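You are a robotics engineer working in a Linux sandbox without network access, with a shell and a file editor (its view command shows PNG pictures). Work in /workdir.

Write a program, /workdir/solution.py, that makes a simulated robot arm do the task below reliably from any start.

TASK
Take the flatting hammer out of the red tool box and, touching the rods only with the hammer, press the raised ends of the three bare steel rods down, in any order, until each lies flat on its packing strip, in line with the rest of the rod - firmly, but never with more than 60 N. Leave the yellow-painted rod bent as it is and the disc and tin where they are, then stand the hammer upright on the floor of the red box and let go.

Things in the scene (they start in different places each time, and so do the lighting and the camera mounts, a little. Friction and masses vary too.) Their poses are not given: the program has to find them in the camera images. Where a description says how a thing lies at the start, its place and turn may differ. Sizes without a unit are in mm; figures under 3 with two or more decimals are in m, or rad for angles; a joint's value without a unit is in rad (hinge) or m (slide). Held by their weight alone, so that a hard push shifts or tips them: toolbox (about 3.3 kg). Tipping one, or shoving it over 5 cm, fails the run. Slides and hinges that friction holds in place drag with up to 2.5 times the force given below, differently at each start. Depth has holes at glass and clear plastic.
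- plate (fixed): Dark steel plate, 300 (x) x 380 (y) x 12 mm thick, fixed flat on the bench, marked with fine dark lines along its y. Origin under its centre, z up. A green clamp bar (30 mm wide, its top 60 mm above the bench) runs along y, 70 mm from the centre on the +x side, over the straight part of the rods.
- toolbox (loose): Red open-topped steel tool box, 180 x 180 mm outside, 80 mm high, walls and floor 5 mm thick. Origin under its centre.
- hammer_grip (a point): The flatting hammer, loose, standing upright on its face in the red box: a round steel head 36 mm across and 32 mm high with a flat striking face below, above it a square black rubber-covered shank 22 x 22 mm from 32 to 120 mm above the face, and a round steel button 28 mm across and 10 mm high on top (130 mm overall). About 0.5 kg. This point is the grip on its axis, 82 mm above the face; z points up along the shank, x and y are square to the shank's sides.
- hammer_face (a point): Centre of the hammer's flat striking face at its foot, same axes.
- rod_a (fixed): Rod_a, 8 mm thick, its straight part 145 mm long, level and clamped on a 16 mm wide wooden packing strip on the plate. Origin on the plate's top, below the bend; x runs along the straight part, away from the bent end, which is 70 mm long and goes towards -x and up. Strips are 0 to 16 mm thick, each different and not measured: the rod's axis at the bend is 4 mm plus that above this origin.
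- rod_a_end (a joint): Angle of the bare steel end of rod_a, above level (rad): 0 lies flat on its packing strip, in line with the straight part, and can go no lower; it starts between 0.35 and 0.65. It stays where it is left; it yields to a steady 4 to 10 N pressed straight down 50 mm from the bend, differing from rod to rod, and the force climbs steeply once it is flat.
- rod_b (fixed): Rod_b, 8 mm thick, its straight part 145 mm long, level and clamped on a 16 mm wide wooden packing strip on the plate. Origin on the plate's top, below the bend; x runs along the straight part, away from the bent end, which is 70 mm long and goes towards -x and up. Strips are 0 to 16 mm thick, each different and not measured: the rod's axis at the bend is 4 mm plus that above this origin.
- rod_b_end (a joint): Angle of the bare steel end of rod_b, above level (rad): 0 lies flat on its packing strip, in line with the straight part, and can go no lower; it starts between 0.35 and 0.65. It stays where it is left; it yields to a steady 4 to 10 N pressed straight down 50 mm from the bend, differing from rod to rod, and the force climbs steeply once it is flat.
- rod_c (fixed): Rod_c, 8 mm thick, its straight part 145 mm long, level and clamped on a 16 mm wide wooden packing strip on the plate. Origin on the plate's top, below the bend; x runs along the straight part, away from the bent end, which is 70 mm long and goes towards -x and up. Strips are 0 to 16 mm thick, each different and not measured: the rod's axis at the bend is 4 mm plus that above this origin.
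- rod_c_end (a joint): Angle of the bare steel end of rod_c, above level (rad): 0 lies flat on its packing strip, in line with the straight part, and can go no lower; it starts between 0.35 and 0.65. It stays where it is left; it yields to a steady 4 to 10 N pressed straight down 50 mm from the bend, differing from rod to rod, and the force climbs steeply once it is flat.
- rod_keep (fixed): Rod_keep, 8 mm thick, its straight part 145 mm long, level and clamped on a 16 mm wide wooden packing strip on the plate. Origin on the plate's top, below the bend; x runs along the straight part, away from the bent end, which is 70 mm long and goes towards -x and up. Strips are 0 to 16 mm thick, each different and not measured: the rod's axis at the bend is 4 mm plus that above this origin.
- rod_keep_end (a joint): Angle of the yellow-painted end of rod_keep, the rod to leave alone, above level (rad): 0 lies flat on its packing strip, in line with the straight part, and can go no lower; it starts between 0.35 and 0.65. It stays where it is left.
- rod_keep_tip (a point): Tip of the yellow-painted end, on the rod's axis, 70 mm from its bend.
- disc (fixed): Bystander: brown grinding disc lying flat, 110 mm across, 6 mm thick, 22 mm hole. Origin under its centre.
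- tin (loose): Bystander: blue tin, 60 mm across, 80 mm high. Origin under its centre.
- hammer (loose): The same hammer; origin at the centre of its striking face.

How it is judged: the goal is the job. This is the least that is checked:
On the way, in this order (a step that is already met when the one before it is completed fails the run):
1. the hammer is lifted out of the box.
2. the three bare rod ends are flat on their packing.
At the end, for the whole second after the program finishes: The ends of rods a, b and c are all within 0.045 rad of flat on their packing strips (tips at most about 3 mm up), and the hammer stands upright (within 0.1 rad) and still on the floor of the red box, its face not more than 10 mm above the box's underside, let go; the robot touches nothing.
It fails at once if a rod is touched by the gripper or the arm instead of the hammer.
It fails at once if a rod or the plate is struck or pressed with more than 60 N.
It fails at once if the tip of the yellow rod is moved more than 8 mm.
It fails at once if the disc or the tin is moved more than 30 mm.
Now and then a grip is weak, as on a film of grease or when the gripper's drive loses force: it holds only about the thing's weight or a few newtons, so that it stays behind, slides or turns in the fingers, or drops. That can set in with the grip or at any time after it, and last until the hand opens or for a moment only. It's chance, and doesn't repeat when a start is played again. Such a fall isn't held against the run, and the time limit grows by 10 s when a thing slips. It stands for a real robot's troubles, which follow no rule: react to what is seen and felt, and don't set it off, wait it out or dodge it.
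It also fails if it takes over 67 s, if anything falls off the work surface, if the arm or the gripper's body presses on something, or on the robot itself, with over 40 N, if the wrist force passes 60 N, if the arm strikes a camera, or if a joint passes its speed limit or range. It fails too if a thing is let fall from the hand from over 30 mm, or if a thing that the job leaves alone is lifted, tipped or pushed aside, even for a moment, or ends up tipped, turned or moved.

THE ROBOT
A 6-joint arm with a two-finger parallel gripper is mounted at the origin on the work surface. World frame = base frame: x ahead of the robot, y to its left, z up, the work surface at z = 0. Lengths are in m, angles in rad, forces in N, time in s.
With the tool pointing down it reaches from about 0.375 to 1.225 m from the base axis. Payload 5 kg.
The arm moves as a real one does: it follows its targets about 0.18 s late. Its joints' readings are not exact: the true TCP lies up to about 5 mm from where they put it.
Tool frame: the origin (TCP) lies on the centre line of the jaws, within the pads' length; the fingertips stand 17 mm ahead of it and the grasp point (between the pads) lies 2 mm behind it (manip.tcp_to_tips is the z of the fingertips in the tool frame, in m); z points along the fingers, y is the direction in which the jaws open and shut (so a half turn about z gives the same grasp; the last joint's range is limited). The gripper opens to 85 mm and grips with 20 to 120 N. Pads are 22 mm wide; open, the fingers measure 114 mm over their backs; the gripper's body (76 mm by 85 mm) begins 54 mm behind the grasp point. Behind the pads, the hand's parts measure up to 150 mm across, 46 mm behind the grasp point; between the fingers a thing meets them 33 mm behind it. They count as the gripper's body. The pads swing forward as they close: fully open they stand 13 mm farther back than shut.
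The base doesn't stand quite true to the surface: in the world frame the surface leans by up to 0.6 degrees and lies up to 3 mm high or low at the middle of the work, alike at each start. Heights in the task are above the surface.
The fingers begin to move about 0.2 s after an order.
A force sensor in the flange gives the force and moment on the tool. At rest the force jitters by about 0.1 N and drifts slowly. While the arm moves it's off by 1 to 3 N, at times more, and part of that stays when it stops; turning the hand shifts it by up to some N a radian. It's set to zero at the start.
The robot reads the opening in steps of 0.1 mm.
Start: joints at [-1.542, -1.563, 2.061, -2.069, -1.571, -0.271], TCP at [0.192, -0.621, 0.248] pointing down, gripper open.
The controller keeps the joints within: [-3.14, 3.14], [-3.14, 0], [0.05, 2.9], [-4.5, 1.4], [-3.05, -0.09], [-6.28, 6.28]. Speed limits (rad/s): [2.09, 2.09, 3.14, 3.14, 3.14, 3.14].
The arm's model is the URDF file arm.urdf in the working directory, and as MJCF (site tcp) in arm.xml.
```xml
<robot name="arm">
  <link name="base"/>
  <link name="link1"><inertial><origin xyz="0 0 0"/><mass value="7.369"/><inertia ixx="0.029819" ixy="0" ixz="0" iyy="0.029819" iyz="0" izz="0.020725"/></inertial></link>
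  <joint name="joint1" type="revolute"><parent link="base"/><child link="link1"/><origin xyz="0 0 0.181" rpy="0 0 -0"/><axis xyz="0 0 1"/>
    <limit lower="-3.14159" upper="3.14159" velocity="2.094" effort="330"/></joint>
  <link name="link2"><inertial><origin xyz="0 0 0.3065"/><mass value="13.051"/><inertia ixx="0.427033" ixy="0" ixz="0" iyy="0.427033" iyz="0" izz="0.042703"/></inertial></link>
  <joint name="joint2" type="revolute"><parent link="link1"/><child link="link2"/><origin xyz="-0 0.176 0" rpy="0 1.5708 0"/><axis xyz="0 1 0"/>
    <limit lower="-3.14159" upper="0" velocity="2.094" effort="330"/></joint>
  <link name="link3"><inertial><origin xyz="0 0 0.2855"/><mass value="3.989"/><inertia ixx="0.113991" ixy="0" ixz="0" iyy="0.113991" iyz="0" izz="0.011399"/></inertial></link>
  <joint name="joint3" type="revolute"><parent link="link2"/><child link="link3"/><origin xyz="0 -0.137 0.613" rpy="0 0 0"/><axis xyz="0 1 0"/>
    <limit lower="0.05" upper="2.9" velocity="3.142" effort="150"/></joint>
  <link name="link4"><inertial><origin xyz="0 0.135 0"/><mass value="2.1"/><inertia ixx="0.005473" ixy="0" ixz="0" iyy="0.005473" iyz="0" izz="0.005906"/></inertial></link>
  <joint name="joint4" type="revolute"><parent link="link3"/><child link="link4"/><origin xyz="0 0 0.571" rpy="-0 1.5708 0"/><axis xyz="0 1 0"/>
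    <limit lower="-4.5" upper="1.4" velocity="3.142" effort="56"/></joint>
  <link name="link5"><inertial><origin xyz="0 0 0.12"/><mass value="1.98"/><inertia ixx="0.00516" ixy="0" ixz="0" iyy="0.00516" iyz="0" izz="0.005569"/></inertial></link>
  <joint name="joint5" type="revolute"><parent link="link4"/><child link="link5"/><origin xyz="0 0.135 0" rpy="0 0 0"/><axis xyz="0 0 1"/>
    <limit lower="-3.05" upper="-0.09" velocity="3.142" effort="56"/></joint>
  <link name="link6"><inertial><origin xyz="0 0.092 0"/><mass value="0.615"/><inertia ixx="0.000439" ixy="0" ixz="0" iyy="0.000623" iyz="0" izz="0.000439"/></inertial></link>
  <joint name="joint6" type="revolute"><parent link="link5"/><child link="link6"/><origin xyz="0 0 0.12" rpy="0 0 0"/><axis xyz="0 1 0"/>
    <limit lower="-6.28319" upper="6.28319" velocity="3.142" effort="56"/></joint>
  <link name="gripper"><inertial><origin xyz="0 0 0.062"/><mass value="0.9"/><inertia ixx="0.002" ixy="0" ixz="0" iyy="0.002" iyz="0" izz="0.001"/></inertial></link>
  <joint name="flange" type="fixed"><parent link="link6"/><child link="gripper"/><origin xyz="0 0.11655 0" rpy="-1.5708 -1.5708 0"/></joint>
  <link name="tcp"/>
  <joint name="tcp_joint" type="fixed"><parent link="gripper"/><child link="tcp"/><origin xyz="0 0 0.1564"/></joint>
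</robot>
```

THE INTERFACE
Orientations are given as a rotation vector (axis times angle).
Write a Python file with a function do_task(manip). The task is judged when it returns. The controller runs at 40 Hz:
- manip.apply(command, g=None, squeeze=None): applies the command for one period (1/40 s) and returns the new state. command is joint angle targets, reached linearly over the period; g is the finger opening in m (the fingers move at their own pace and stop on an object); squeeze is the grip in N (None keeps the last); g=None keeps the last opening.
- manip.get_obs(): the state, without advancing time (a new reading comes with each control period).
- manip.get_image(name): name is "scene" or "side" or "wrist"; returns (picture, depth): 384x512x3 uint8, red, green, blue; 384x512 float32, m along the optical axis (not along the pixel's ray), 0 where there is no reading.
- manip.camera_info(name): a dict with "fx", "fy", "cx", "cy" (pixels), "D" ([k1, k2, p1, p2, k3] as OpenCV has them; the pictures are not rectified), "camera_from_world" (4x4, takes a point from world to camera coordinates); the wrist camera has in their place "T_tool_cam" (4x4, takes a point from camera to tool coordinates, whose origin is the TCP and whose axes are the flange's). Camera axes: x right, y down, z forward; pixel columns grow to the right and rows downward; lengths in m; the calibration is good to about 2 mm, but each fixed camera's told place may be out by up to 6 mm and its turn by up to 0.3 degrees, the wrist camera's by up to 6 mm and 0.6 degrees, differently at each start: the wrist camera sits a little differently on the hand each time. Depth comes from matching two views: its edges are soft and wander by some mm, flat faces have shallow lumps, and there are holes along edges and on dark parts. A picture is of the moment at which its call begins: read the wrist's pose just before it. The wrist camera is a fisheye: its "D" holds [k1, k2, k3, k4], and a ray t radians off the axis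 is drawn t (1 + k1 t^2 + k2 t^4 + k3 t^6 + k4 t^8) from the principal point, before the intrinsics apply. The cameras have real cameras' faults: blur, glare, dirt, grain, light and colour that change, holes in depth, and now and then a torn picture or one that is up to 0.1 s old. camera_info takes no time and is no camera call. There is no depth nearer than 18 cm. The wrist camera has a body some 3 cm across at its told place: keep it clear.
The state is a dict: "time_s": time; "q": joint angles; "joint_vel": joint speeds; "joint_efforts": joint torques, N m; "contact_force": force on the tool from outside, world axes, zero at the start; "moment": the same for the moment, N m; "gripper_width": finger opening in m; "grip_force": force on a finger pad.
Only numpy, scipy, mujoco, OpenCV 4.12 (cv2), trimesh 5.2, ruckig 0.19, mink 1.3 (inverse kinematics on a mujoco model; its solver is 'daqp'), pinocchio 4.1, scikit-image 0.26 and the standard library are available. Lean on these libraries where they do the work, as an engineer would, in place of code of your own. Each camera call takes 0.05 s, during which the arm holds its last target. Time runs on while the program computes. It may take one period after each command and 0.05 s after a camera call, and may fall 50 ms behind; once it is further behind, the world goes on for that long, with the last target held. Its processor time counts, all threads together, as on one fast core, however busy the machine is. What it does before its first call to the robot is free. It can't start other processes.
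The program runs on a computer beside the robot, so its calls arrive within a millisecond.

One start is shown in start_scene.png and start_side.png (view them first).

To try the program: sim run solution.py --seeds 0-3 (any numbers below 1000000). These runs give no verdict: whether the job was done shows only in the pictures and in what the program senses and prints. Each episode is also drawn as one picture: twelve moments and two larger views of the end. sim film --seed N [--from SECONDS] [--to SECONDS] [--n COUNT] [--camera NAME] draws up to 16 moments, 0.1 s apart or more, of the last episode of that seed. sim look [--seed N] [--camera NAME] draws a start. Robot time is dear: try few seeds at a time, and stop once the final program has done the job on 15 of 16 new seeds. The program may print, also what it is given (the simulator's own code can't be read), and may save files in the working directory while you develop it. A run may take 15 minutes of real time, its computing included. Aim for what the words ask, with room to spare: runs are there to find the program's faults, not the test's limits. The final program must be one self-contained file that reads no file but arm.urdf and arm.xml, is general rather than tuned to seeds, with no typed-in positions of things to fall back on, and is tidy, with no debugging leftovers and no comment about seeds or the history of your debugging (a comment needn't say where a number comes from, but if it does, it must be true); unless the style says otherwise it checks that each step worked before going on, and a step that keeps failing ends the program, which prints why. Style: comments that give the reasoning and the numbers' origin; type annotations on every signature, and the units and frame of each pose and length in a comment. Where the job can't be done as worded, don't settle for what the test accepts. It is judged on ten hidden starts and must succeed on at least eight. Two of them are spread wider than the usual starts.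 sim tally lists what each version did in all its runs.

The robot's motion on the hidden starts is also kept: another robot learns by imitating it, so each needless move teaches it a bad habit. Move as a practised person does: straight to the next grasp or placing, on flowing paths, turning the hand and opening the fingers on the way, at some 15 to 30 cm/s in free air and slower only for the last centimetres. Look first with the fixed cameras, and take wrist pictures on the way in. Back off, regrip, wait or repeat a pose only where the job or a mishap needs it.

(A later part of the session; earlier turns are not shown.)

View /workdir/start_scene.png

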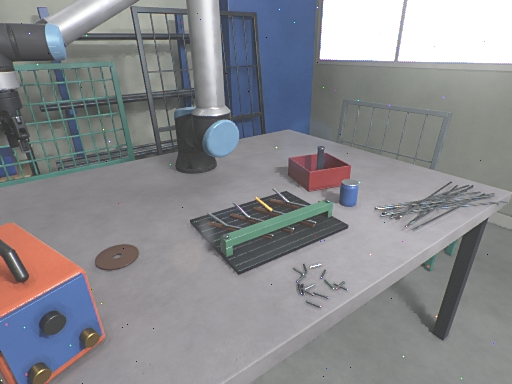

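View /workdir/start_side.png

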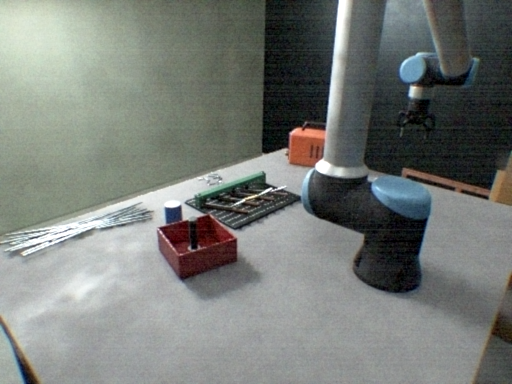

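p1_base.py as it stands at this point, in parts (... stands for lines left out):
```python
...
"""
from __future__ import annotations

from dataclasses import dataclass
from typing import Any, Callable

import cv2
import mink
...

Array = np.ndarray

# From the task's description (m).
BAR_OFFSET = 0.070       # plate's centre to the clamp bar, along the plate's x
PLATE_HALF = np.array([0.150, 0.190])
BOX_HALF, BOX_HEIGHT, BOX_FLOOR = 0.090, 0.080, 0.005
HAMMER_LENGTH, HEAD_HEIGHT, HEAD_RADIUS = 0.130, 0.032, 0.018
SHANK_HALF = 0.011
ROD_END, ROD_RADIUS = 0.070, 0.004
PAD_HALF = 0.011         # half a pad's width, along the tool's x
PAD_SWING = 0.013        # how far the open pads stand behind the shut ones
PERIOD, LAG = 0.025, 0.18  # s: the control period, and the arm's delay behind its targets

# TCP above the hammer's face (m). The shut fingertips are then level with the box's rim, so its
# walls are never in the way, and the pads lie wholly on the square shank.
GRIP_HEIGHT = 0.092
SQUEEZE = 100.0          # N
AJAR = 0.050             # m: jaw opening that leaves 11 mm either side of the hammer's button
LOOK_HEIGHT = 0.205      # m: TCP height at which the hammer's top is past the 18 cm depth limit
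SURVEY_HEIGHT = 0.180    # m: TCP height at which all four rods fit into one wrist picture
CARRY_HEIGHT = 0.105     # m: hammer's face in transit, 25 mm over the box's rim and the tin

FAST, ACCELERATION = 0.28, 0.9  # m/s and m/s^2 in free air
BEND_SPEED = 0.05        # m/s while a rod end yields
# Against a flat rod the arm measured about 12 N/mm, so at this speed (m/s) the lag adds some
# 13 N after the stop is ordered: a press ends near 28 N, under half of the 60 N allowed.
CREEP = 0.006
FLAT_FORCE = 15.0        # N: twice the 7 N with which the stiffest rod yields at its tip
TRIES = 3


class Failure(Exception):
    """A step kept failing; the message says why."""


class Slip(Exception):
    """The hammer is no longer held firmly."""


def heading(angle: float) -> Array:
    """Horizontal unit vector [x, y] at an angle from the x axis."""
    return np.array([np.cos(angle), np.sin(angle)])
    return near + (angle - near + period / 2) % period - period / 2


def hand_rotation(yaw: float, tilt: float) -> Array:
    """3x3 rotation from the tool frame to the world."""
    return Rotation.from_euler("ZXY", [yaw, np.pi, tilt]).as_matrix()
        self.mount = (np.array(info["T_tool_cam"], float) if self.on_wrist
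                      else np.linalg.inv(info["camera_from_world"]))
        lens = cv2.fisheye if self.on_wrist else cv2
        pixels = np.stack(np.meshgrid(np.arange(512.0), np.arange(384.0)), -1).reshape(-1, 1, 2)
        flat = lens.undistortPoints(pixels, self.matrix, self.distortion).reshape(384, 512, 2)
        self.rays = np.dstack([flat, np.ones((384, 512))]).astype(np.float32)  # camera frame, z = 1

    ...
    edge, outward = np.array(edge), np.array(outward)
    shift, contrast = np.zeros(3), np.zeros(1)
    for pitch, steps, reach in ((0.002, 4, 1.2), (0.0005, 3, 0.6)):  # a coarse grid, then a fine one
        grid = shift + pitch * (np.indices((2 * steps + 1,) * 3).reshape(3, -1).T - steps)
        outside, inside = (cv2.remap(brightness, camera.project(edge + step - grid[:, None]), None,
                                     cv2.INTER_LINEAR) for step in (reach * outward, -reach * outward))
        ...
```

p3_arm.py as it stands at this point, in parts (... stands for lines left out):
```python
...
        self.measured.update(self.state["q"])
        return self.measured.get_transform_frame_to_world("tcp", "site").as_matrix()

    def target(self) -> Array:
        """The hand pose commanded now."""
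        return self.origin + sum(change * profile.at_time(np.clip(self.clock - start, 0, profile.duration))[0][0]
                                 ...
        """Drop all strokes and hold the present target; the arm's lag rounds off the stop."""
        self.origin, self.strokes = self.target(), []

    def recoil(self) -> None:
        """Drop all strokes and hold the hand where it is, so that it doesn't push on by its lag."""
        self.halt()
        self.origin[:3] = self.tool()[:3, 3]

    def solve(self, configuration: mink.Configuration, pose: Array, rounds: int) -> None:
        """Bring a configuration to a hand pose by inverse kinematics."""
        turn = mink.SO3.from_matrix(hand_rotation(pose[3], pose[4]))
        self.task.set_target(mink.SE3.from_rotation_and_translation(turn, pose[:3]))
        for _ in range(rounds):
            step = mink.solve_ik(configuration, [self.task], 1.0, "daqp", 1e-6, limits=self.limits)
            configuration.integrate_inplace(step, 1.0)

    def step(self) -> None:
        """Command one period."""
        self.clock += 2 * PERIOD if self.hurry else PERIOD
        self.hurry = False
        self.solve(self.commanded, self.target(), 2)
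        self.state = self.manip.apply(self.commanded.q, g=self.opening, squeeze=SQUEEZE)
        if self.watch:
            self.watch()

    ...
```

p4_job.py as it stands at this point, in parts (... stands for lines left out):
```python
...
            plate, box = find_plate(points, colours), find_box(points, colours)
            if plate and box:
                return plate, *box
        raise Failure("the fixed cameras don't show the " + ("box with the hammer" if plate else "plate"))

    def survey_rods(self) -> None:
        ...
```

```bash
cd /workdir; python - <<'E'
s=open('p1_base.py').read()
s=s.replace('''from typing import Any, Callable
''','''from itertools import product
from typing import Any, Callable
''').replace("from dataclasses import dataclass\n","from dataclasses import dataclass, field\n")
a=s.index("# From the task's description (m).");b=s.index("class Failure")
s=s[:a]+'''# From the task's description (m).
PLATE_HALF, PLATE_THICKNESS = np.array([0.150, 0.190]), 0.012
BAR_OFFSET, BAR_HALF, BAR_HEIGHT = 0.070, 0.015, 0.060  # the offset is along the plate's x
BOX_HALF, BOX_HEIGHT, BOX_FLOOR = 0.090, 0.080, 0.005
HAMMER_LENGTH, HEAD_HEIGHT, HEAD_RADIUS = 0.130, 0.032, 0.018
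SHANK_HALF, SHANK_TOP, BUTTON_RADIUS = 0.011, 0.120, 0.014
ROD_END, ROD_STRAIGHT, ROD_RADIUS, STRIP_HALF = 0.070, 0.145, 0.004, 0.008
PAD_HALF = 0.011         # half a pad's width, along the tool's x
PAD_SWING = 0.013        # how far the open pads stand behind the shut ones
PERIOD, LAG = 0.025, 0.18  # s: the control period, and the arm's delay behind its targets

# TCP above the hammer's face (m). The shut fingertips are then level with the box's rim, so its
# walls are not in the way, and the pads lie wholly on the square shank.
GRIP_HEIGHT = 0.092
SQUEEZE = 100.0          # N
AJAR = 0.050             # m: jaw opening that leaves 11 mm either side of the hammer's button
LOOSE = 0.034            # m: jaw opening that frees the hammer but doesn't let it topple sideways
LOOK_HEIGHT = 0.200      # m of TCP over the hammer's face: its top is past the 18 cm depth limit
SURVEY_HEIGHT = 0.180    # m of TCP over the bench: all four rods fit into one wrist picture
SEARCH_HEIGHT = 0.260    # m of TCP over the bench: a picture covers where a hammer can topple to
HEADROOM = 0.018         # m between the hammer's face and whatever it is carried over

FAST, ACCELERATION = 0.28, 0.9  # m/s and m/s^2 in free air
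# s by which a lift, a traverse and a descent overlap. While the face is within 10 mm of its top
# height it is at most 5 mm off the vertical, so the rounded corner fits inside HEADROOM.
BLEND = 0.35
BEND_SPEED = 0.045       # m/s while a rod end yields
# Against a flat rod the arm measured about 12 N/mm, so at this speed (m/s) its lag adds at most
# 15 N after the stop is ordered.
CREEP = 0.007
# N at which a press is stopped: 9 N over the rod's own drag, but within these bounds. The upper
# one lies over the worst drag (2.5 x 10 N at 50 mm) and, with the lag's 15 N, well under 60 N.
FIRM, FIRMEST = 16.0, 32.0
FLAT = 0.03              # rad: two thirds of the tolerance; flat ends read within 0.02 of level
TRIES = 3


'''+s[b:]
s=s.replace('''def hand_rotation''','''def lattice(*ranges: Array) -> Array:
    """All combinations of the given coordinates, one to a row."""
    return np.stack(np.meshgrid(*ranges), -1).reshape(-1, len(ranges))


def hand_rotation''')
s=s.replace('''        pixels = np.stack(np.meshgrid(np.arange(512.0), np.arange(384.0)), -1).reshape(-1, 1, 2)
''','''        pixels = lattice(np.arange(512.0), np.arange(384.0))[:, None]
''').replace("(np.indices((2 * steps + 1,) * 3).reshape(3, -1).T - steps)","lattice(*[np.arange(-steps, steps + 1)] * 3)")
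open('p1_base.py','w').write(s)

s=open('p2_see.py').read()
s=s.replace('''    top: float       # world z of the straight part's top, m
    angle: float     # of the end, above level
    yellow: float
''','''    base: float      # world z of the plate's top there, m
    top: float       # world z of the straight part's top, m
    angle: float     # of the end, above level; 0 once it has been pressed
    yellow: float    # see yellowness
    presses: int = 0
    seen: list[float] = field(default_factory=list)  # the end's angles in pictures since the last press
''').replace('''self.top + up)
''','''self.top + up)

    def outline(self) -> Array:
        """Points (Nx3, m) along the rod's top and along both edges of its strip."""
        frame = Frame(self.bend, self.yaw)
        along = np.arange(-ROD_END, ROD_STRAIGHT, 0.003)
        strip = frame.world(lattice(along, np.array([-STRIP_HALF, STRIP_HALF])))
        straight = frame.world(lattice(along[along > 0], np.array([-ROD_RADIUS, ROD_RADIUS])))
        end = np.linspace(np.append(self.bend, self.top), self.tip(self.angle), 24)
        aside = np.append(ROD_RADIUS * axes(self.yaw)[:, 1], -ROD_RADIUS / 2)
        return np.vstack([at_height(strip, self.top - 2 * ROD_RADIUS), at_height(straight, self.top),
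                          end, end + aside, end + aside * [-1, -1, 1]])


def at_height(xy: Array, z: float) -> Array:
    """Points (Nx3) from their [x, y] and a common z (m)."""
    return np.column_stack([xy, np.full(len(xy), z)])
''').replace("[bend x, bend y, yaw, top, angle, yellow]","[bend x, bend y, yaw, base, top, angle, yellow]")
s=s.replace('''    # Averaging over the round top reads about 1 mm low, as touching it showed.
    top = ridge.plate_z + level + 0.001
    return np.array([*(ridge.origin + bend * heading(ridge.yaw)), ridge.yaw, top, angle, ridge.yellow])''','''    xy = ridge.origin + bend * heading(ridge.yaw)
    return np.array([*xy, ridge.yaw, ridge.plate_z, ridge.plate_z + level, angle, ridge.yellow])''')
s=s.replace('''        x, y, yaw, top, angle, yellow = np.median(group, axis=0)
        rods.append(Rod(np.array([x, y]), yaw, top, angle, yellow))''','''        x, y, *rest = np.median(group, axis=0)
        rods.append(Rod(np.array([x, y]), *rest))''')
s=s.replace("return np.array([*centre, top, fit.x[2]])","return np.array([*(centre + fit.x[:2]), top, fit.x[2]])")
s=s[:s.index("def held_face")]+'''def block_distance(excess: Array) -> Array:
    """Signed distance (m) from a block, given by how far a point exceeds its half sizes (last axis)."""
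    return np.linalg.norm(np.maximum(excess, 0), axis=-1) + np.minimum(excess.max(-1), 0)


def hammer_distance(points: Array) -> Array:
    """Signed distance (m) from the hammer's surface of points (...x3) in the frame of its face."""
    x, y, z = np.moveaxis(points, -1, 0)
    radius = np.hypot(x, y)
    parts = ((radius - HEAD_RADIUS, 0.0, HEAD_HEIGHT),
             (np.maximum(np.abs(x), np.abs(y)) - SHANK_HALF, HEAD_HEIGHT, SHANK_TOP),
             (radius - BUTTON_RADIUS, SHANK_TOP, HAMMER_LENGTH))
    return np.min([block_distance(np.stack([side, np.maximum(low - z, z - high)], -1))
                   for side, low, high in parts], axis=0)


@dataclass
class Hold:
    """How the hammer sits in the hand. The flat pads leave it free only in the tool's x-z plane."""
    face: Array      # centre of the face, tool frame, m
    lean: float      # turn of its downward axis from the tool's z towards the tool's x


def find_held_hammer(picture: Picture) -> Hold | None:
    """How the hammer hangs, from its head and the foot of its shank, which are just in depth range."""
    local = (picture.points[::3] - picture.tool[:3, 3]) @ picture.tool[:3, :3]
    local = local[(np.abs(local[:, 0]) < 0.06) & (np.abs(local[:, 1]) < HEAD_RADIUS) & (local[:, 2] < 0.125)]
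    local = local[::max(1, len(local) // 250)]
    if len(local) < 60:
        return None

    def distance(p: Array) -> Array:
        """Of the points (m) from hammers whose rows are [x at the TCP's level, reach, lean]."""
        shift, reach, lean = np.atleast_2d(p).T[..., None]
        x, z = local[:, 0] - shift, local[:, 2]
        across, down = x * np.cos(lean) - z * np.sin(lean), x * np.sin(lean) + z * np.cos(lean)
        return hammer_distance(np.stack(np.broadcast_arrays(across, local[:, 1], reach - down), -1))

    grid = lattice(np.zeros(1), GRIP_HEIGHT + np.arange(-0.012, 0.045, 0.004), np.arange(-8, 9) * 0.05)
    start = grid[np.minimum(np.abs(distance(grid)), 0.004).sum(1).argmin()]
    fit = least_squares(lambda p: distance(p)[0], start, loss="cauchy", f_scale=0.001,
                        x_scale=[0.01, 0.01, 0.1], max_nfev=8)
    if (np.abs(fit.fun) < 0.0015).sum() < 50:
        return None
    shift, reach, lean = fit.x
    return Hold(np.array([shift + reach * np.sin(lean), 0.0, reach * np.cos(lean)]), lean)


def find_loose_hammer(points: Array) -> tuple[Array, Array] | None:
    """The face (m) and the unit axis towards the button of a hammer lying or standing anyhow.

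    `points` (Nx3, m) are those of a picture that belong to nothing known.
    """
    for group in clusters(points[:, :2], 0.005, 300)[:3]:
        cloud = points[group][::group.sum() // 300].astype(float)
        middle = cloud.mean(0)
        along = np.linalg.svd(cloud - middle, full_matrices=False)[2][0]
        fits = []
        for axis, roll in product((along, -along), (0.0, np.pi / 4)):  # either end may be the head
            turn = Rotation.align_vectors([axis, [0, 0, 1]], [[0, 0, 1], [*heading(roll), 0]], [np.inf, 1])[0]
            sunk = [0, 0, SHANK_HALF * (1 - axis[2] ** 2)]  # only its upper side is seen
            face = middle + axis * np.percentile((cloud - middle) @ axis, 1) - sunk
            fits.append(least_squares(
                lambda p: hammer_distance(Rotation.from_rotvec(p[3:]).apply(cloud - p[:3], inverse=True)),
                np.append(face, turn.as_rotvec()), loss="cauchy", f_scale=0.0015,
                x_scale=[0.01] * 3 + [0.2] * 3, max_nfev=25))
        fit = min(fits, key=lambda f: f.cost)
        face, axis = fit.x[:3], Rotation.from_rotvec(fit.x[3:]).apply([0, 0, 1])
        on_it = np.abs(fit.fun) < 0.002
        if on_it.mean() > 0.6 and np.ptp((cloud[on_it] - face) @ axis) > 0.8 * HAMMER_LENGTH:
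            return face, axis
    return None


'''
open('p2_see.py','w').write(s)

s=open('p3_arm.py').read()
a=s.index("    def recoil");b=s.index("    def solve")
s=s[:a]+'''    def recoil(self) -> None:
        """Halt, and take back the part of a descent that the lagging arm has yet to make."""
        self.halt()
        self.origin[2] = max(self.origin[2], self.tool()[2, 3])

    def nudge(self, change: Array) -> None:
        """Lay a shift [x, y, z] (m) over whatever is under way."""
        self.move(self.goal() + np.append(change, [0, 0]), overlap=np.inf)

    def wrist_joints(self, pose: Array) -> Array | None:
        """Centres (3x3, m) of the wrist's joints at a hand pose, or None if it is out of reach."""
        trial = mink.Configuration(self.commanded.model, self.commanded.q)
        for between in np.linspace(self.target(), pose, 12):  # small steps keep the arm's posture
            self.solve(trial, between, 2)
        self.solve(trial, pose, 4)
        if np.linalg.norm(self.task.compute_error(trial)) > 0.001:
            return None
        return np.array([trial.data.body(name).xpos for name in ("link4", "link5", "link6")])

'''+s[b:]
s=s.replace('''    def target(self)''','''    def lift(self) -> float:
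        """Upward force on the hand (N)."""
        return self.state["contact_force"][2]

    def target(self)''')
open('p3_arm.py','w').write(s)
E
cat > p4_job.py <<'E'
# ---------------------------------------------------------------------------- room to move in

@dataclass
class Scene:
    """What stands on the bench, for choosing carrying heights, resting places and grasps."""
    plate: Frame
    box: Frame
    others: Array                # Nx3, m: the tin, the disc and whatever else the fixed cameras saw
    rods: list[Rod] = field(default_factory=list)
    box_floor: float = BOX_FLOOR  # world z, m

    def bench(self, xy: Array) -> float:
        """World z (m) of the slightly leaning bench, between its heights under the plate and the box."""
        under_plate = np.mean([rod.base for rod in self.rods]) - PLATE_THICKNESS
        line = self.box.centre - self.plate.centre
        return float(np.interp((xy - self.plate.centre) @ line / (line @ line), [0, 1],
                               [under_plate, self.box_floor - BOX_FLOOR]))

    def in_box(self, xy: Array) -> bool:
        """Whether a point [x, y] (m) is inside the box's walls."""
        return np.abs(self.box.local(xy)).max() < BOX_HALF

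    def off_plate(self, xy: Array) -> Array:
        """Distance (m) of points [x, y] outside the plate's edge, negative inside it."""
        return block_distance(np.abs(self.plate.local(xy)) - PLATE_HALF)

    def ground(self, xy: Array) -> float:
        """World z (m) of the bench, the plate or the box's floor at [x, y]."""
        return self.bench(xy) + PLATE_THICKNESS * (self.off_plate(xy) < 0) + BOX_FLOOR * self.in_box(xy)

    def obstacles(self) -> Array:
        """Points (Nx3, m) on everything that stands above the ground."""
        run = np.linspace(-1, 1, 41)
        rim = self.box.world(BOX_HALF * np.vstack([lattice(run, run[::40]), lattice(run[::40], run)]))
        walls = [at_height(rim, self.bench(self.box.centre) + z) for z in np.linspace(0.01, BOX_HEIGHT, 10)]
        bar = self.plate.world(lattice(BAR_OFFSET + BAR_HALF * run[::10], PLATE_HALF[1] * np.linspace(-1, 1, 60)))
        bars = [at_height(bar, self.bench(self.plate.centre) + BAR_HEIGHT - z) for z in (0, 0.012, 0.024, 0.036)]
        return np.vstack([self.others, *walls, *bars, *(rod.outline() for rod in self.rods)])

    def highest(self, start: Array, end: Array) -> float:
        """World z (m) of the highest thing within 35 mm, about twice the head's radius, of a level path."""
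        points, line = self.obstacles(), end - start
        share = np.clip((points[:, :2] - start) @ line / max(line @ line, 1e-9), 0, 1)
        near = np.linalg.norm(points[:, :2] - start - share[:, None] * line, axis=1) < 0.035
        return points[near, 2].max(initial=max(self.ground(start), self.ground(end)))

    def resting_places(self, near: Array, room: float) -> list[Array]:
        """Flat spots [x, y, z] (m) with `room` (m) free around them, the nearest to [x, y] first."""
        spots = near + lattice(*[np.arange(-15, 16) * 0.015] * 2)
        free = cKDTree(self.obstacles()[:, :2]).query(spots, distance_upper_bound=room)[0] > room
        spots = spots[free & (np.abs(self.off_plate(spots)) > HEAD_RADIUS + 0.008)
                      & (np.linalg.norm(spots, axis=1) > 0.42)]  # the arm reaches in to 0.375 m
        spots = spots[np.argsort(np.linalg.norm(spots - near, axis=1))[:60]]
        return [np.append(xy, self.ground(xy)) for xy in spots]

    def strangers(self, picture: Picture) -> Array:
        """The points (Nx3, m) of a picture that stand above the ground and belong to nothing known."""
        points = picture.points[::2]
        bench = self.bench(picture.tool[:2, 3])
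        floor = bench + PLATE_THICKNESS * (self.off_plate(points[:, :2]) < 0.006)
        points = points[(points[:, 2] > floor + 0.013) & (points[:, 2] < bench + 0.18)]
        return points[cKDTree(self.obstacles()).query(points, distance_upper_bound=0.009)[0] > 0.009]


def other_things(points: Array, colours: Array, plate: Frame, box: Frame) -> Array:
    """Points (Nx3, m) of what else is on the bench: anything tall, or brown like the flat disc."""
    apart = ((np.abs(plate.local(points[:, :2])) > PLATE_HALF + 0.01).any(1)
             & (np.abs(box.local(points[:, :2])).max(1) > BOX_HALF + 0.015))
    points = points[apart & ((points[:, 2] > 0.018) | (colours[:, 0] > 1.4 * colours[:, 2]))]
    points = points[np.unique(np.round(points / 0.006) @ [1, 1e3, 1e6], return_index=True)[1]]
    neighbours = cKDTree(points).query_ball_point(points, 0.012, return_length=True)
    return points[neighbours >= 5]  # the soft edges of the depth scatter single points


def hand_blocks(tips: float) -> Array:
    """Rows [half x, half y, front z] (tool frame, m) of blocks that enclose the hand opened LOOSE.

    `tips` is the z of the fingertips. The blocks run back without end, so they also enclose
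    what the hand sweeps as it comes in along its fingers. The sizes are the description's: the
    fingers, their links (which widen to 150 mm when fully open) and the gripper's body.
    """
    return np.array([[PAD_HALF, LOOSE / 2 + 0.0145, tips], [0.020, 0.050, -0.020],
                     [0.020, 0.070, -0.045], [0.038, 0.043, -0.056]])


# ------------------------------------------------------------------------------------ the job

class Job:
    """The steps of the task, and what has been learnt along the way."""

    def __init__(self, manip: Any, model: mujoco.MjModel) -> None:
        self.manip = manip
        self.cameras = {name: Camera(manip.camera_info(name)) for name in ("scene", "side", "wrist")}
        self.arm = Arm(manip, model)
        self.images: dict[str, Array] = {}  # the fixed cameras' pictures of the start
        self.scene, self.last_seen = self.find_things()  # last_seen: the hammer's [x, y], m
        self.bare: list[Rod] = []         # the rods to flatten, in order
        self.work_yaw = 0.0               # the hand's yaw while it presses
        self.hold: Hold | None = None     # None while the hand is empty
        self.support = np.zeros(3)        # where the hammer's face last stood, m
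        self.slips = 0                    # since the fingers last closed

    def run(self) -> None:
        """Do the task, taking up the work again after each mishap."""
        self.survey_rods()
        standing = np.append(self.last_seen, BOX_FLOOR)
        for _ in range(2 * TRIES):
            try:
                if self.hold is None:
                    self.pick_up(standing)
                while self.hold is not None:
                    if rods := self.raised_rods():
                        self.press(rods[0])
                    else:
                        self.put_back()
            except Slip:
                print(f"The hammer slipped at {self.arm.state['time_s']:.1f} s.")
                self.rescue()
            if self.hold is None:
                standing = self.find_hammer()
                if self.finished_at(standing):
                    return
        raise Failure("the hammer keeps slipping")

    def raised_rods(self) -> list[Rod]:
        """The bare rods that still need pressing."""
        return [rod for rod in self.bare if rod.angle > 0]

    def finished_at(self, face: Array) -> bool:
        """Whether the job is done if the hammer stands with its face at [x, y, z] (m)."""
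        return (not self.raised_rods() and self.scene.in_box(face[:2])
                and abs(face[2] - self.scene.box_floor) < 0.004)

    def look(self) -> Picture:
        """A wrist picture, taken without stopping."""
        return self.arm.look(self.cameras["wrist"])

    # ---- finding things

    def find_things(self) -> tuple[Scene, Array]:
        """The scene and the hammer's rough [x, y] (m), from the fixed cameras."""
        for _ in range(TRIES):
            pictures = []
            for name in ("scene", "side"):
                image, depth = self.manip.get_image(name)
                self.images[name] = cv2.medianBlur(image, 3)
                pictures.append(self.cameras[name].unproject(self.images[name], depth, np.eye(4)))
            points, colours = over_bench(pictures)
            plate, found = find_plate(points, colours), find_box(points, colours)
            if plate and found:
                box, hammer = found
                return Scene(plate, box, other_things(points, colours, plate, box)), hammer
        raise Failure("the fixed cameras don't show the " + ("box with the hammer in it" if plate else "plate"))

    def survey_rods(self) -> None:
        """Set off for the hammer by way of the plate, and measure the rods in passing."""
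        arm, plate = self.arm, self.scene.plate
        side = np.copysign(1.0, plate.local(self.last_seen)[1])

        def station(y: float) -> Array:
            """Hand pose y (m) past the plate's middle, with the camera over the rods' bends."""
            return hand_pose(plate.world(np.array([-0.085, side * y])), SURVEY_HEIGHT, plate.yaw)

        def progress() -> float:
            """How far (m) the hand is past the plate's middle."""
            return side * plate.local(arm.tool()[:2, 3])[1]

        image, _ = self.manip.get_image("wrist")
        over_hammer = hand_pose(self.last_seen, BOX_FLOOR + LOOK_HEIGHT, plate.yaw)
        for pose in (station(-0.11), station(0.11), over_hammer):
            arm.move(pose, overlap=FAST / ACCELERATION + 0.1)  # the whole braking time: no slowing
        arm.step()
        centre_wrist_camera(self.cameras["wrist"], image, arm.state["gripper_width"],
                            self.manip.tcp_to_tips - PAD_SWING)
        arm.run(until=lambda: progress() > -0.15)
        sightings: list[Array] = []
        while progress() < 0.09 and arm.remaining() > 0:
            sightings += self.see_rods()
        if self.choose_rods(sightings, side):
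            return
        arm.halt()
        for y in (0.05, -0.05, 0.0):
            arm.move(station(y), FAST / 2)
            while arm.remaining() > -LAG:
                sightings += self.see_rods()
            if self.choose_rods(sightings, side):
                arm.move(over_hammer)
                return
        raise Failure("can't make out four bent rods, one of them yellow")

    def see_rods(self) -> list[Array]:
        """Rows of fit_rod from one wrist picture."""
        return [row for row in map(fit_rod, find_ridges(self.look(), self.scene.plate)) if row is not None]

    def choose_rods(self, sightings: list[Array], side: float) -> bool:
        """Tell the yellow rod from the others, if that is clear; `side` is the box's side of the plate."""
        rods = merge_rods(sightings)
        if len(rods) < 4:
            return False
        # Either camera's colours may be washed out, so both have a say.
        yellow = [rod.yellow + yellow_from_afar(self.cameras["scene"], self.images["scene"], rod) for rod in rods]
        order = np.argsort(yellow)
        if yellow[order[3]] - yellow[order[2]] < 0.1:  # the usual lead is 0.35 or more
            return False
        self.scene.rods = rods
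        # Working towards the box keeps the finished rods out of the hammer's shadow in the depth.
        self.bare = sorted((rods[i] for i in order[:3]), key=lambda rod: side * self.scene.plate.local(rod.bend)[1])
        # With the jaws across the rods, a hammer let go on a flat rod can only lean on a pad.
        self.work_yaw = float(np.mean([rod.yaw for rod in self.bare]))
        return True

    # ---- holding and carrying

    def pick_up(self, near: Array) -> None:
        """Grip the hammer that stands with its face near [x, y, z] (m), aiming on the way in."""
        arm = self.arm
        if np.linalg.norm(arm.goal()[:2] - near[:2]) > 0.003 or arm.goal()[4] != 0:
            arm.move(hand_pose(near, near[2] + LOOK_HEIGHT, arm.goal()[3]), overlap=BLEND)
        arm.run(until=lambda: np.linalg.norm(arm.tool()[:2, 3] - near[:2]) < 0.22)
        sightings: list[Array] = []
        yaw = (arm.goal()[3] + self.work_yaw) / 2  # of the four grips, the one with least turning
        descending = False
        while not descending or arm.tool()[2, 3] > near[2] + LOOK_HEIGHT - 0.01:
            if arm.remaining() < -1.0:
                raise Failure("can't see the top of the hammer")
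            if (seen := find_standing_hammer(self.look(), near[:2])) is not None:
                sightings.append(seen)
            agreed = consensus(sightings[:-5:-1], 0.004)  # the latest four are the nearest and slowest
            if len(agreed) == 0:
                continue
            x, y, top, yaw = merge_hammer(agreed, yaw)
            self.support = np.array([x, y, top - HAMMER_LENGTH])
            aim = hand_pose(self.support, arm.goal()[2], yaw)
            if np.abs((aim - arm.goal()) / [0.002, 0.002, 1, 0.07, 1]).max() > 1:
                arm.move(aim, overlap=np.inf)
            if not descending and len(agreed) >= 2 and arm.remaining() < BLEND + 0.1:
                descending, arm.opening = True, AJAR
                arm.move(hand_pose(self.support, self.support[2] + GRIP_HEIGHT, yaw), 0.2, BLEND)
        if self.scene.in_box(self.support[:2]):
            self.scene.box_floor = self.support[2]
        if arm.run(until=self.pushed_back(12.0)):
            arm.recoil()
            raise Slip
        self.grip(Hold(np.array([0.0, 0.0, GRIP_HEIGHT]), 0.0))

    def pushed_back(self, force: float) -> Callable[[], bool]:
        """A test of whether the hand is pushed up by `force` (N) more than it is now."""
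        free = self.arm.lift()
        return lambda: self.arm.lift() - free > force

    def grip(self, hold: Hold) -> None:
        """Close the fingers on the hammer, expected as in `hold`, and watch the grip from then on."""
        arm = self.arm
        arm.opening = 0.0
        arm.wait(0.8, self.grip_is_firm)
        self.hold, self.slips, arm.watch = hold, 0, self.watch_grip
        self.watch_grip()

    def has_hammer(self) -> bool:
        """Whether the jaws' gap fits the shank, which is 22 mm across its flats and 31 mm at most."""
        return 0.018 < self.arm.state["gripper_width"] < 0.033

    def grip_is_firm(self) -> bool:
        """Whether the pads press the shank with their full force, which reads within 5 % as a rule."""
        return self.has_hammer() and self.arm.state["grip_force"] > 0.85 * SQUEEZE

    def watch_grip(self) -> None:
        """Raise Slip if the grip has weakened."""
        if not self.grip_is_firm():
            raise Slip

    def let_go(self, opening: float) -> None:
        """Open the fingers to `opening` (m) and wait until they are clear of the hammer."""
        self.hold, self.arm.watch, self.arm.opening = None, None, opening
        if not self.arm.wait(1.5, lambda: self.arm.state["gripper_width"] > LOOSE - 0.002):
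            raise Failure("the fingers don't open")

    def face_at(self, pose: Array) -> Array:
        """Where the held hammer's face is (m) at a hand pose."""
        return pose[:3] + hand_rotation(pose[3], pose[4]) @ self.hold.face

    def face_now(self) -> Array:
        """Where the held hammer's face is (m), as the joints read."""
        tool = self.arm.tool()
        return tool[:3, 3] + tool[:3, :3] @ self.hold.face

    def pose_for(self, face: Array, yaw: float) -> Array:
        """The hand pose that holds the hammer upright with its face at [x, y, z] (m)."""
        return np.append(face - hand_rotation(yaw, -self.hold.lean) @ self.hold.face, [yaw, -self.hold.lean])

    def carry(self, face: Array, yaw: float) -> None:
        """Queue one arc, over whatever is in the way, that brings the hammer's face to [x, y, z] (m)."""
        arm = self.arm
        start = self.face_at(arm.goal())
        if np.linalg.norm(face[:2] - start[:2]) > 0.012:
            level = max(self.scene.highest(start[:2], face[:2]) + HEADROOM, face[2])
            if level > start[2]:
                arm.move(arm.goal() + [0, 0, level - start[2], 0, 0])
            arm.move(self.pose_for(np.append(face[:2], level), yaw), overlap=BLEND)
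        arm.move(self.pose_for(face, yaw), 0.2, BLEND)

    def glance(self) -> None:
        """In transit: check that the hammer hasn't shifted and that the pressed rods lie flat."""
        picture = self.look()
        if (seen := find_held_hammer(picture)) is not None:
            # The fit is good to about 1 mm in height and 0.03 rad, and the grip to 3 mm sideways.
            if abs(seen.face[2] - self.hold.face[2]) > 0.0025 or abs(seen.face[0] - self.hold.face[0]) > 0.007:
                raise Slip
        face = self.face_now()
        unchecked = [rod for rod in self.bare if rod.angle == 0 and len(rod.seen) < 3
                     and np.linalg.norm(rod.tip(0.0) - face) > 0.04]
        if unchecked and self.scene.off_plate(face[:2]) < 0.1:
            hammer = (np.abs(picture.points[:, :2] - face[:2]).max(1) < 0.03) & (picture.points[:, 2] > face[2])
            rest = Picture(picture.points[~hammer], picture.colours[~hammer], picture.tool)
            ridges = find_ridges(rest, self.scene.plate)
            for rod in unchecked:
                if (angle := end_angle(ridges, rod)) is not None:
                    rod.seen.append(angle)
                if len(rod.seen) == 3 and np.median(rod.seen) > FLAT:
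                    rod.angle = float(np.median(rod.seen))

    # ---- the work

    def press(self, rod: Rod) -> None:
        """Bring the hammer over a rod's tip and press it down until it is felt to lie flat."""
        arm = self.arm
        if rod.presses == TRIES:
            raise Failure(f"a rod's end still stands {rod.angle:.2f} rad up after {TRIES} presses")

        def face_over(share: float, gap: float) -> Array:
            """The face's place (m), `gap` (m) over the tip with `share` of the bend left.

            It follows the tip's arc, so that friction doesn't oppose the bending, and ends 10 mm
            in from the tip, where the hammer could stand on the flat rod by itself.
            """
            inward = np.interp(share, [0, 0.5, 1], [0.010, 0.005, 0.003])
            return rod.tip(share * rod.angle) + np.append(inward * heading(rod.yaw), gap)

        self.carry(face_over(1.0, 0.010), self.work_yaw)
        while arm.remaining() > 0.27:
            self.glance()
        arm.run(0.15)
        # From here a weak grip is no reason to stop: the hammer can only slide up against the
        # palm, 25 mm higher, and the flat rod is the nearest place to take a fresh grip.
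        arm.watch = None
        if rod.angle > 0.2:
            arm.move(self.pose_for(face_over(0.5, 0.0), self.work_yaw), BEND_SPEED, 0.15)
        arm.move(self.pose_for(face_over(0.0, 0.003), self.work_yaw), BEND_SPEED, 0.15)
        arm.move(self.pose_for(face_over(0.0, -0.028), self.work_yaw), CREEP, 0.07)
        weak = self.push(face_over(1.0, 0.0)[2])
        self.support = np.append(self.face_now()[:2], rod.top)
        slid = self.face_now()[2] < rod.top - 0.004
        rod.angle, rod.presses, rod.seen = 0.0, rod.presses + 1, []
        if weak or slid:
            print(f"The hammer slipped in a press at {arm.state['time_s']:.1f} s.")
            arm.recoil()
            self.grip_afresh()
        arm.watch = self.watch_grip

    def push(self, tip: float) -> bool:
        """Run the queued press until the force climbs over the rod's drag; True if the grip weakened.

        `tip` is the world z (m) at which the face should first touch.
        """
        arm = self.arm
        free, drags, weak = arm.lift(), [], False
        while arm.remaining() > -LAG and self.has_hammer():
            arm.step()
            force = arm.lift() - free
            weak |= not self.grip_is_firm()
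            limit = np.clip(np.median(drags) + 9.0, FIRM, FIRMEST) if len(drags) >= 4 else FIRMEST
            if force > limit:
                arm.halt()
                return weak
            if force > 4.0:  # clear of the sensor's error while moving
                # An early touch means that the hammer hangs lower than known: slow down sooner.
                if not drags and (early := self.face_now()[2] - tip) > 0.002:
                    arm.nudge(np.array([0.0, 0.0, early]))
                drags.append(force)
        raise Slip

    def put_back(self) -> None:
        """Stand the hammer in the middle of the box, unless a rod is seen to need another press."""
        arm = self.arm
        spot = np.append(self.scene.box.centre, self.scene.box_floor)
        self.carry(spot + [0, 0, 0.004], arm.goal()[3])
        while arm.remaining() > 0.27:
            self.glance()
            if self.raised_rods():
                arm.halt()
                return
        self.touch_down(spot)
        self.let_go(AJAR)

    def touch_down(self, spot: Array) -> None:
        """End a descent by creeping on until the ground at [x, y, z] (m) takes the hammer's weight."""
        arm = self.arm
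        landed = self.pushed_back(4.0)
        arm.move(self.pose_for(spot - [0, 0, 0.006], arm.goal()[3]), 0.01, 0.08)
        arm.run(-LAG, landed)  # a hammer sliding in a weak grip lands unfelt; it is seen afterwards
        arm.recoil()
        self.support, self.last_seen = spot, spot[:2]

    # ---- mishaps

    def rescue(self) -> None:
        """After a slip: go on if the grip is firm again, or else set the hammer down and grip it anew."""
        arm = self.arm
        arm.watch = None
        arm.recoil()
        self.last_seen = arm.tool()[:2, 3]
        self.slips += 1
        seen = find_held_hammer(self.look()) if self.hold else None
        if self.hold is None or not self.has_hammer():
            self.let_go(AJAR)
            return
        if seen is not None:
            self.hold = Hold(seen.face, seen.lean if abs(seen.lean) > 0.06 else 0.0)
            # Up to 15 mm lower, most of each pad is still on the shank.
            if (self.grip_is_firm() and self.slips == 1 and self.hold.lean == 0
                    and abs(seen.face[2] - GRIP_HEIGHT) < 0.015):
                arm.watch = self.watch_grip
                return
        self.set_down()
        if not self.has_hammer() or self.hold.lean != 0 or self.finished_at(self.support):
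            self.let_go(AJAR)
            return
        try:
            self.grip_afresh()
        except Slip:
            self.let_go(AJAR)

    def set_down(self) -> None:
        """Stand a slipping hammer where it just stood, or on the nearest free spot."""
        arm = self.arm
        here = self.face_at(arm.goal())[:2]
        spot = self.support
        if np.linalg.norm(here - spot[:2]) > 0.025:
            spot = next(iter(self.scene.resting_places(here, 0.04)), spot)
        elif self.face_now()[2] < spot[2] + 0.002 and not self.grip_is_firm():
            return  # it never left the ground
        self.carry(spot + [0, 0, 0.004], arm.goal()[3])
        landed = self.pushed_back(8.0)
        while arm.remaining() > 0.15 and self.has_hammer() and not landed():
            seen = find_held_hammer(self.look())
            if seen is not None and (lower := seen.face[2] - self.hold.face[2]) > 0.002:
                self.hold.face[2] += lower
                arm.nudge(np.array([0.0, 0.0, lower]))
        if self.has_hammer() and not landed():
            self.touch_down(spot)
        else:
            arm.recoil()
            self.support, self.last_seen = spot, arm.tool()[:2, 3]

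    def grip_afresh(self) -> None:
        """Loosen the fingers round the standing hammer, slide them to the usual height and close them."""
        arm = self.arm
        self.last_seen = self.support[:2]
        self.let_go(LOOSE)
        arm.move(hand_pose(arm.goal(), self.support[2] + GRIP_HEIGHT, arm.goal()[3]))
        arm.run(0.1)
        self.grip(Hold(np.array([0.0, 0.0, GRIP_HEIGHT]), 0.0))

    def find_hammer(self) -> Array:
        """Rise clear of the hammer and return its face (m), after standing it up if it has fallen."""
        arm = self.arm
        for _ in range(TRIES):
            ground = max(self.scene.ground(self.last_seen), self.support[2])
            arm.move(hand_pose(arm.goal(), max(arm.goal()[2], ground + LOOK_HEIGHT), arm.goal()[3]), overlap=BLEND)
            arm.run()
            for _ in range(2):
                if (top := find_standing_hammer(self.look(), self.last_seen)) is not None:
                    return top[:3] - [0, 0, HAMMER_LENGTH]
            face, axis = self.search()
            if axis[2] > 0.97:
                return face
            print(f"The hammer has fallen over; standing it up at {arm.state['time_s']:.1f} s.")
            try:
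                self.stand_up(face, axis)
            except Slip:
                arm.recoil()
                self.last_seen = arm.tool()[:2, 3]
                self.let_go(AJAR)
        raise Failure("the hammer won't stay upright")

    def search(self) -> tuple[Array, Array]:
        """The loose hammer's face (m) and axis, looked for around where it was lost."""
        arm = self.arm
        yaw = arm.goal()[3]
        for ahead in (-0.03, -0.17, 0.11):  # m along the tool's x, the narrow way of the picture
            xy = self.last_seen + ahead * heading(yaw)
            xy *= max(1.0, 0.39 / np.linalg.norm(xy))  # the arm reaches in to 0.375 m
            arm.move(hand_pose(xy, SEARCH_HEIGHT, yaw))
            arm.run(-LAG)
            for _ in range(2):
                if (found := find_loose_hammer(self.scene.strangers(self.look()))) is not None:
                    return found
        raise Failure("the hammer was dropped and can't be found")

    def has_room(self, pose: Array, obstacles: Array, ground: float) -> bool:
        """Whether the hand, its camera and the wrist clear the obstacles (Nx3) and the ground's z (m)."""
        turn = hand_rotation(pose[3], pose[4])
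        local = (obstacles - pose[:3]) @ turn
        for half_x, half_y, front in hand_blocks(self.manip.tcp_to_tips):
            lowest = pose[2] + front * turn[2, 2] - half_x * abs(turn[2, 0])
            excess = np.column_stack([np.abs(local[:, :2]) - [half_x, half_y], local[:, 2] - front])
            if lowest < ground + 0.002 or block_distance(excess).min() < 0.003:
                return False
        if (joints := self.arm.wrist_joints(pose)) is None or np.linalg.norm(joints[:, :2], axis=1).min() < 0.3:
            return False  # out of reach, or the wrist would come near the arm's own base
        camera = pose[:3] + turn @ self.cameras["wrist"].mount[:3, 3]
        return all(centre[2] > ground + radius and np.linalg.norm(obstacles - centre, axis=1).min() > radius
                   for centre, radius in [(camera, 0.03), *((joint, 0.08) for joint in joints)])

    def grasp_lying(self, face: Array, axis: Array) -> Array:
        """A hand pose that grips a fallen hammer, given its face (m) and axis.

        The hand leans towards the button by up to 45 degrees, which leaves as little as 45 degrees
        of lean the other way once the hammer is upright, with the camera on the upper side.
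        """
        yaw = nearest_turn(np.arctan2(axis[1], axis[0]), self.work_yaw, 2 * np.pi)
        steepest = np.arccos(axis[2])
        obstacles = self.scene.obstacles()
        obstacles = obstacles[np.argsort(np.linalg.norm(obstacles - face, axis=1))[:4000]]
        for lean, station, back in product(np.radians([45, 30, 15, 0]), (0.085, 0.1, 0.07, 0.055),
                                           (0.0, 0.004, 0.008, 0.012)):
            tilt = -min(lean, steepest)
            # The TCP stands `back` (m) behind the shank's axis, so that the tips clear the ground.
            tcp = face + station * axis - back * hand_rotation(yaw, tilt)[:, 2]
            ground = max(self.scene.ground(xy) for xy in tcp[:2] + lattice(*[np.array([-0.02, 0.02])] * 2))
            if self.has_room(np.append(tcp, [yaw, tilt]), obstacles, ground):
                return np.append(tcp, [yaw, tilt])
        raise Failure("the hammer fell where the fingers can't reach it without touching something")

    def standing_room(self) -> tuple[Array, float]:
        """A spot (m) and a hand yaw, near the present ones, at which the held hammer can be stood."""
        now, obstacles = self.arm.goal(), self.scene.obstacles()
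        spots = self.scene.resting_places(now[:2], 0.06)[::6]
        for turn, spot in product(sorted(np.arange(-5, 7) * np.pi / 6, key=abs), spots):
            yaw = nearest_turn(now[3] + turn, self.work_yaw, 2 * np.pi)
            if self.has_room(self.pose_for(spot, yaw), obstacles, spot[2] + PLATE_THICKNESS):
                return spot, yaw
        raise Failure("there is no room to stand the hammer up")

    def stand_up(self, face: Array, axis: Array) -> None:
        """Pick up a fallen hammer, given its face (m) and axis, stand it on a free spot and let go."""
        arm = self.arm

        def withdrawn(pose: Array) -> Array:
            """The hand pose 60 mm back along its fingers."""
            return pose - np.append(0.06 * hand_rotation(pose[3], pose[4])[:, 2], [0, 0])

        high = SEARCH_HEIGHT - 0.03  # m: the hammer swings clear of the box below the hand
        grasp = self.grasp_lying(face, axis)
        arm.opening = LOOSE
        arm.move(hand_pose(withdrawn(grasp), high, *grasp[3:]))
        arm.move(withdrawn(grasp), overlap=BLEND)
        arm.move(grasp, 0.08, 0.2)
        arm.run(0.6)
        if arm.run(-0.05, self.pushed_back(10.0)):
            arm.recoil()
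        turn = hand_rotation(grasp[3], grasp[4])
        down = -axis @ turn
        self.grip(Hold((face - arm.goal()[:3]) @ turn, np.arctan2(down[0], down[2])))
        arm.move(hand_pose(grasp, high, *grasp[3:]))
        spot, yaw = self.standing_room()
        stand = self.pose_for(spot + [0, 0, 0.008], yaw)
        # The hand turns about the vertical while it points down, well clear of the wrist's limits.
        arm.move(hand_pose(stand, high, yaw), overlap=BLEND)
        arm.move(hand_pose(stand, high, yaw, stand[4]), overlap=BLEND)
        arm.move(stand, 0.2, BLEND)
        arm.run(0.15)
        self.touch_down(spot)
        self.let_go(AJAR)
        away = withdrawn(arm.goal())
        arm.move(away)
        arm.move(hand_pose(away, high, *away[3:]), overlap=0.2)
        arm.move(hand_pose(spot, high, yaw), overlap=0.2)


def do_task(manip: Any) -> None:
    """Entry point: do the job, or print why it can't be finished."""
    cv2.setNumThreads(1)  # the processor time of every thread counts
    try:
        job = Job(manip, mujoco.MjModel.from_xml_path("arm.xml"))
        job.run()
    except Failure as failure:
        print(f"Stopped: {failure}.")
    else:
        angles = ", ".join(f"{np.median(rod.seen):.3f}" if rod.seen else "felt flat" for rod in job.bare)
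        print(f"Done: the hammer stands in the box; the rod ends read {angles} (rad).")
E
sh mk.sh; cat > t8.py <<'E'
from solution import *
import pickle,glob,time
cv2.setNumThreads(1);np.set_printoptions(precision=1,suppress=True,linewidth=200)
for f in sorted(glob.glob('data/run*')):
    d=pickle.load(open(f,'rb'));cam=Camera(d['info']['wrist']);W=[p for p in d['pics'] if p[0]=='wrist'];centre_wrist_camera(cam,W[0][2],.0854,.004);o_=[]
    for n,o,im,dep in W:
        if o['grip_force']>50:
            t=time.time();h=find_held_hammer(cam.unproject(im,dep,np.eye(4)));o_.append([np.nan]*4 if h is None else [*h.face[::2]*1000,h.lean*1000,(time.time()-t)*1000])
    print(np.array(o_).T)
rows=[]
for f in sorted(glob.glob('data/fix*')):
    d=pickle.load(open(f,'rb'));cams={n:Camera(d[n+'_info']) for n in('scene','side')}
    P,C=over_bench([cams[n].unproject(cv2.medianBlur(d[n][0][0],3),d[n][0][1],np.eye(4)) for n in cams]);pl=find_plate(P,C);b=find_box(P,C)[0];t=time.time();O=other_things(P,C,pl,b);print(len(O),time.time()-t)
    S=Scene(pl,b,O,[Rod(pl.world(np.array([-.04,0])),pl.yaw+.5,.012,.028,.5,0)]);O=S.obstacles();O=O[np.argsort(O[:,2])];c=np.full((400,480,3),255,np.uint8)
    col=cv2.applyColorMap(np.clip(O[:,2]/.15*255,0,255).astype(np.uint8)[:,None],cv2.COLORMAP_TURBO)[:,0]
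    for p,k in zip(O,col):cv2.circle(c,(int(240-p[1]*300),int(380-p[0]*300)),1,k.tolist(),-1)
    rows.append(c)
cv2.imwrite('v.png',np.vstack([np.hstack(rows[:4]),np.hstack(rows[4:])]))
E
python t8.py
```

View /workdir/v.png

```text
[[ -2.3  -2.4  -2.4  -2.5  -2.3  -2.3  -2.4  -2.4  -2.3  -2.5  -2.4  -2.2]
 [ 92.6  92.5  92.4  92.3  92.4  92.4  92.5  92.5  92.5  92.6  92.6  92.5]
 [-14.8 -17.6 -19.7 -23.6 -16.5 -19.  -19.8 -19.8 -18.3 -20.5 -16.2 -14.2]
 [ 24.3  25.3  24.5  24.2  24.3  25.6  24.2  23.6  26.3  23.9  23.7  24.5]]
[[ -2.6  -2.6  -2.3  -2.9  -2.8  -2.7  -2.8  -2.4  -2.6  -2.7  -2.7  -2.6]
 [ 91.7  91.6  91.7  91.6  91.6  91.7  91.7  91.8  91.8  91.7  91.6  91.7]
 [ -6.7  -9.2  -0.9 -20.7 -13.8 -14.5 -15.8  -9.8  -9.1 -10.4  -8.4 -13. ]
 [ 22.6  23.1  23.8  22.8  23.3  25.9  23.7  23.8  26.5  23.3  22.6  22.6]]
[[-1.2 -1.4 -1.3 -1.2 -1.1 -1.3 -1.4 -1.2 -1.1 -1.3 -1.2 -1.3]
 [92.6 92.6 92.8 92.7 92.8 92.8 92.7 92.7 92.8 92.6 92.8 92.7]
 [-0.7 -6.7 -1.  -0.3  6.5 -2.4 -4.6  1.9  0.2 -4.3 -1.2 -1.2]
 [22.2 21.9 23.1 22.7 21.3 22.5 22.8 21.9 24.1 21.3 21.3 21.6]]
[[ -0.4  -0.3  -0.5  -0.5  -0.5  -0.7  -0.7  -0.3  -0.5  -0.5  -0.5  -0.7]
 [101.3 101.4 101.3 101.3 101.2 101.2 101.2 101.3 101.3 101.  101.4 101.3]
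 [ -0.1   1.9  -5.4  -8.8  -3.4  -9.2  -8.5   0.1  -5.2  -7.7  -2.4 -12.6]
 [ 21.7  21.4  20.9  21.3  20.5  21.9  21.9  21.5  20.9  20.8  21.7  20.9]]
3634 0.015944957733154297
4378 0.01806950569152832
4077 0.01789236068725586
3615 0.01625823974609375
3616 0.015535116195678711
3423 0.015543937683105469
3585 0.01598501205444336
3623 0.015970230102539062
```

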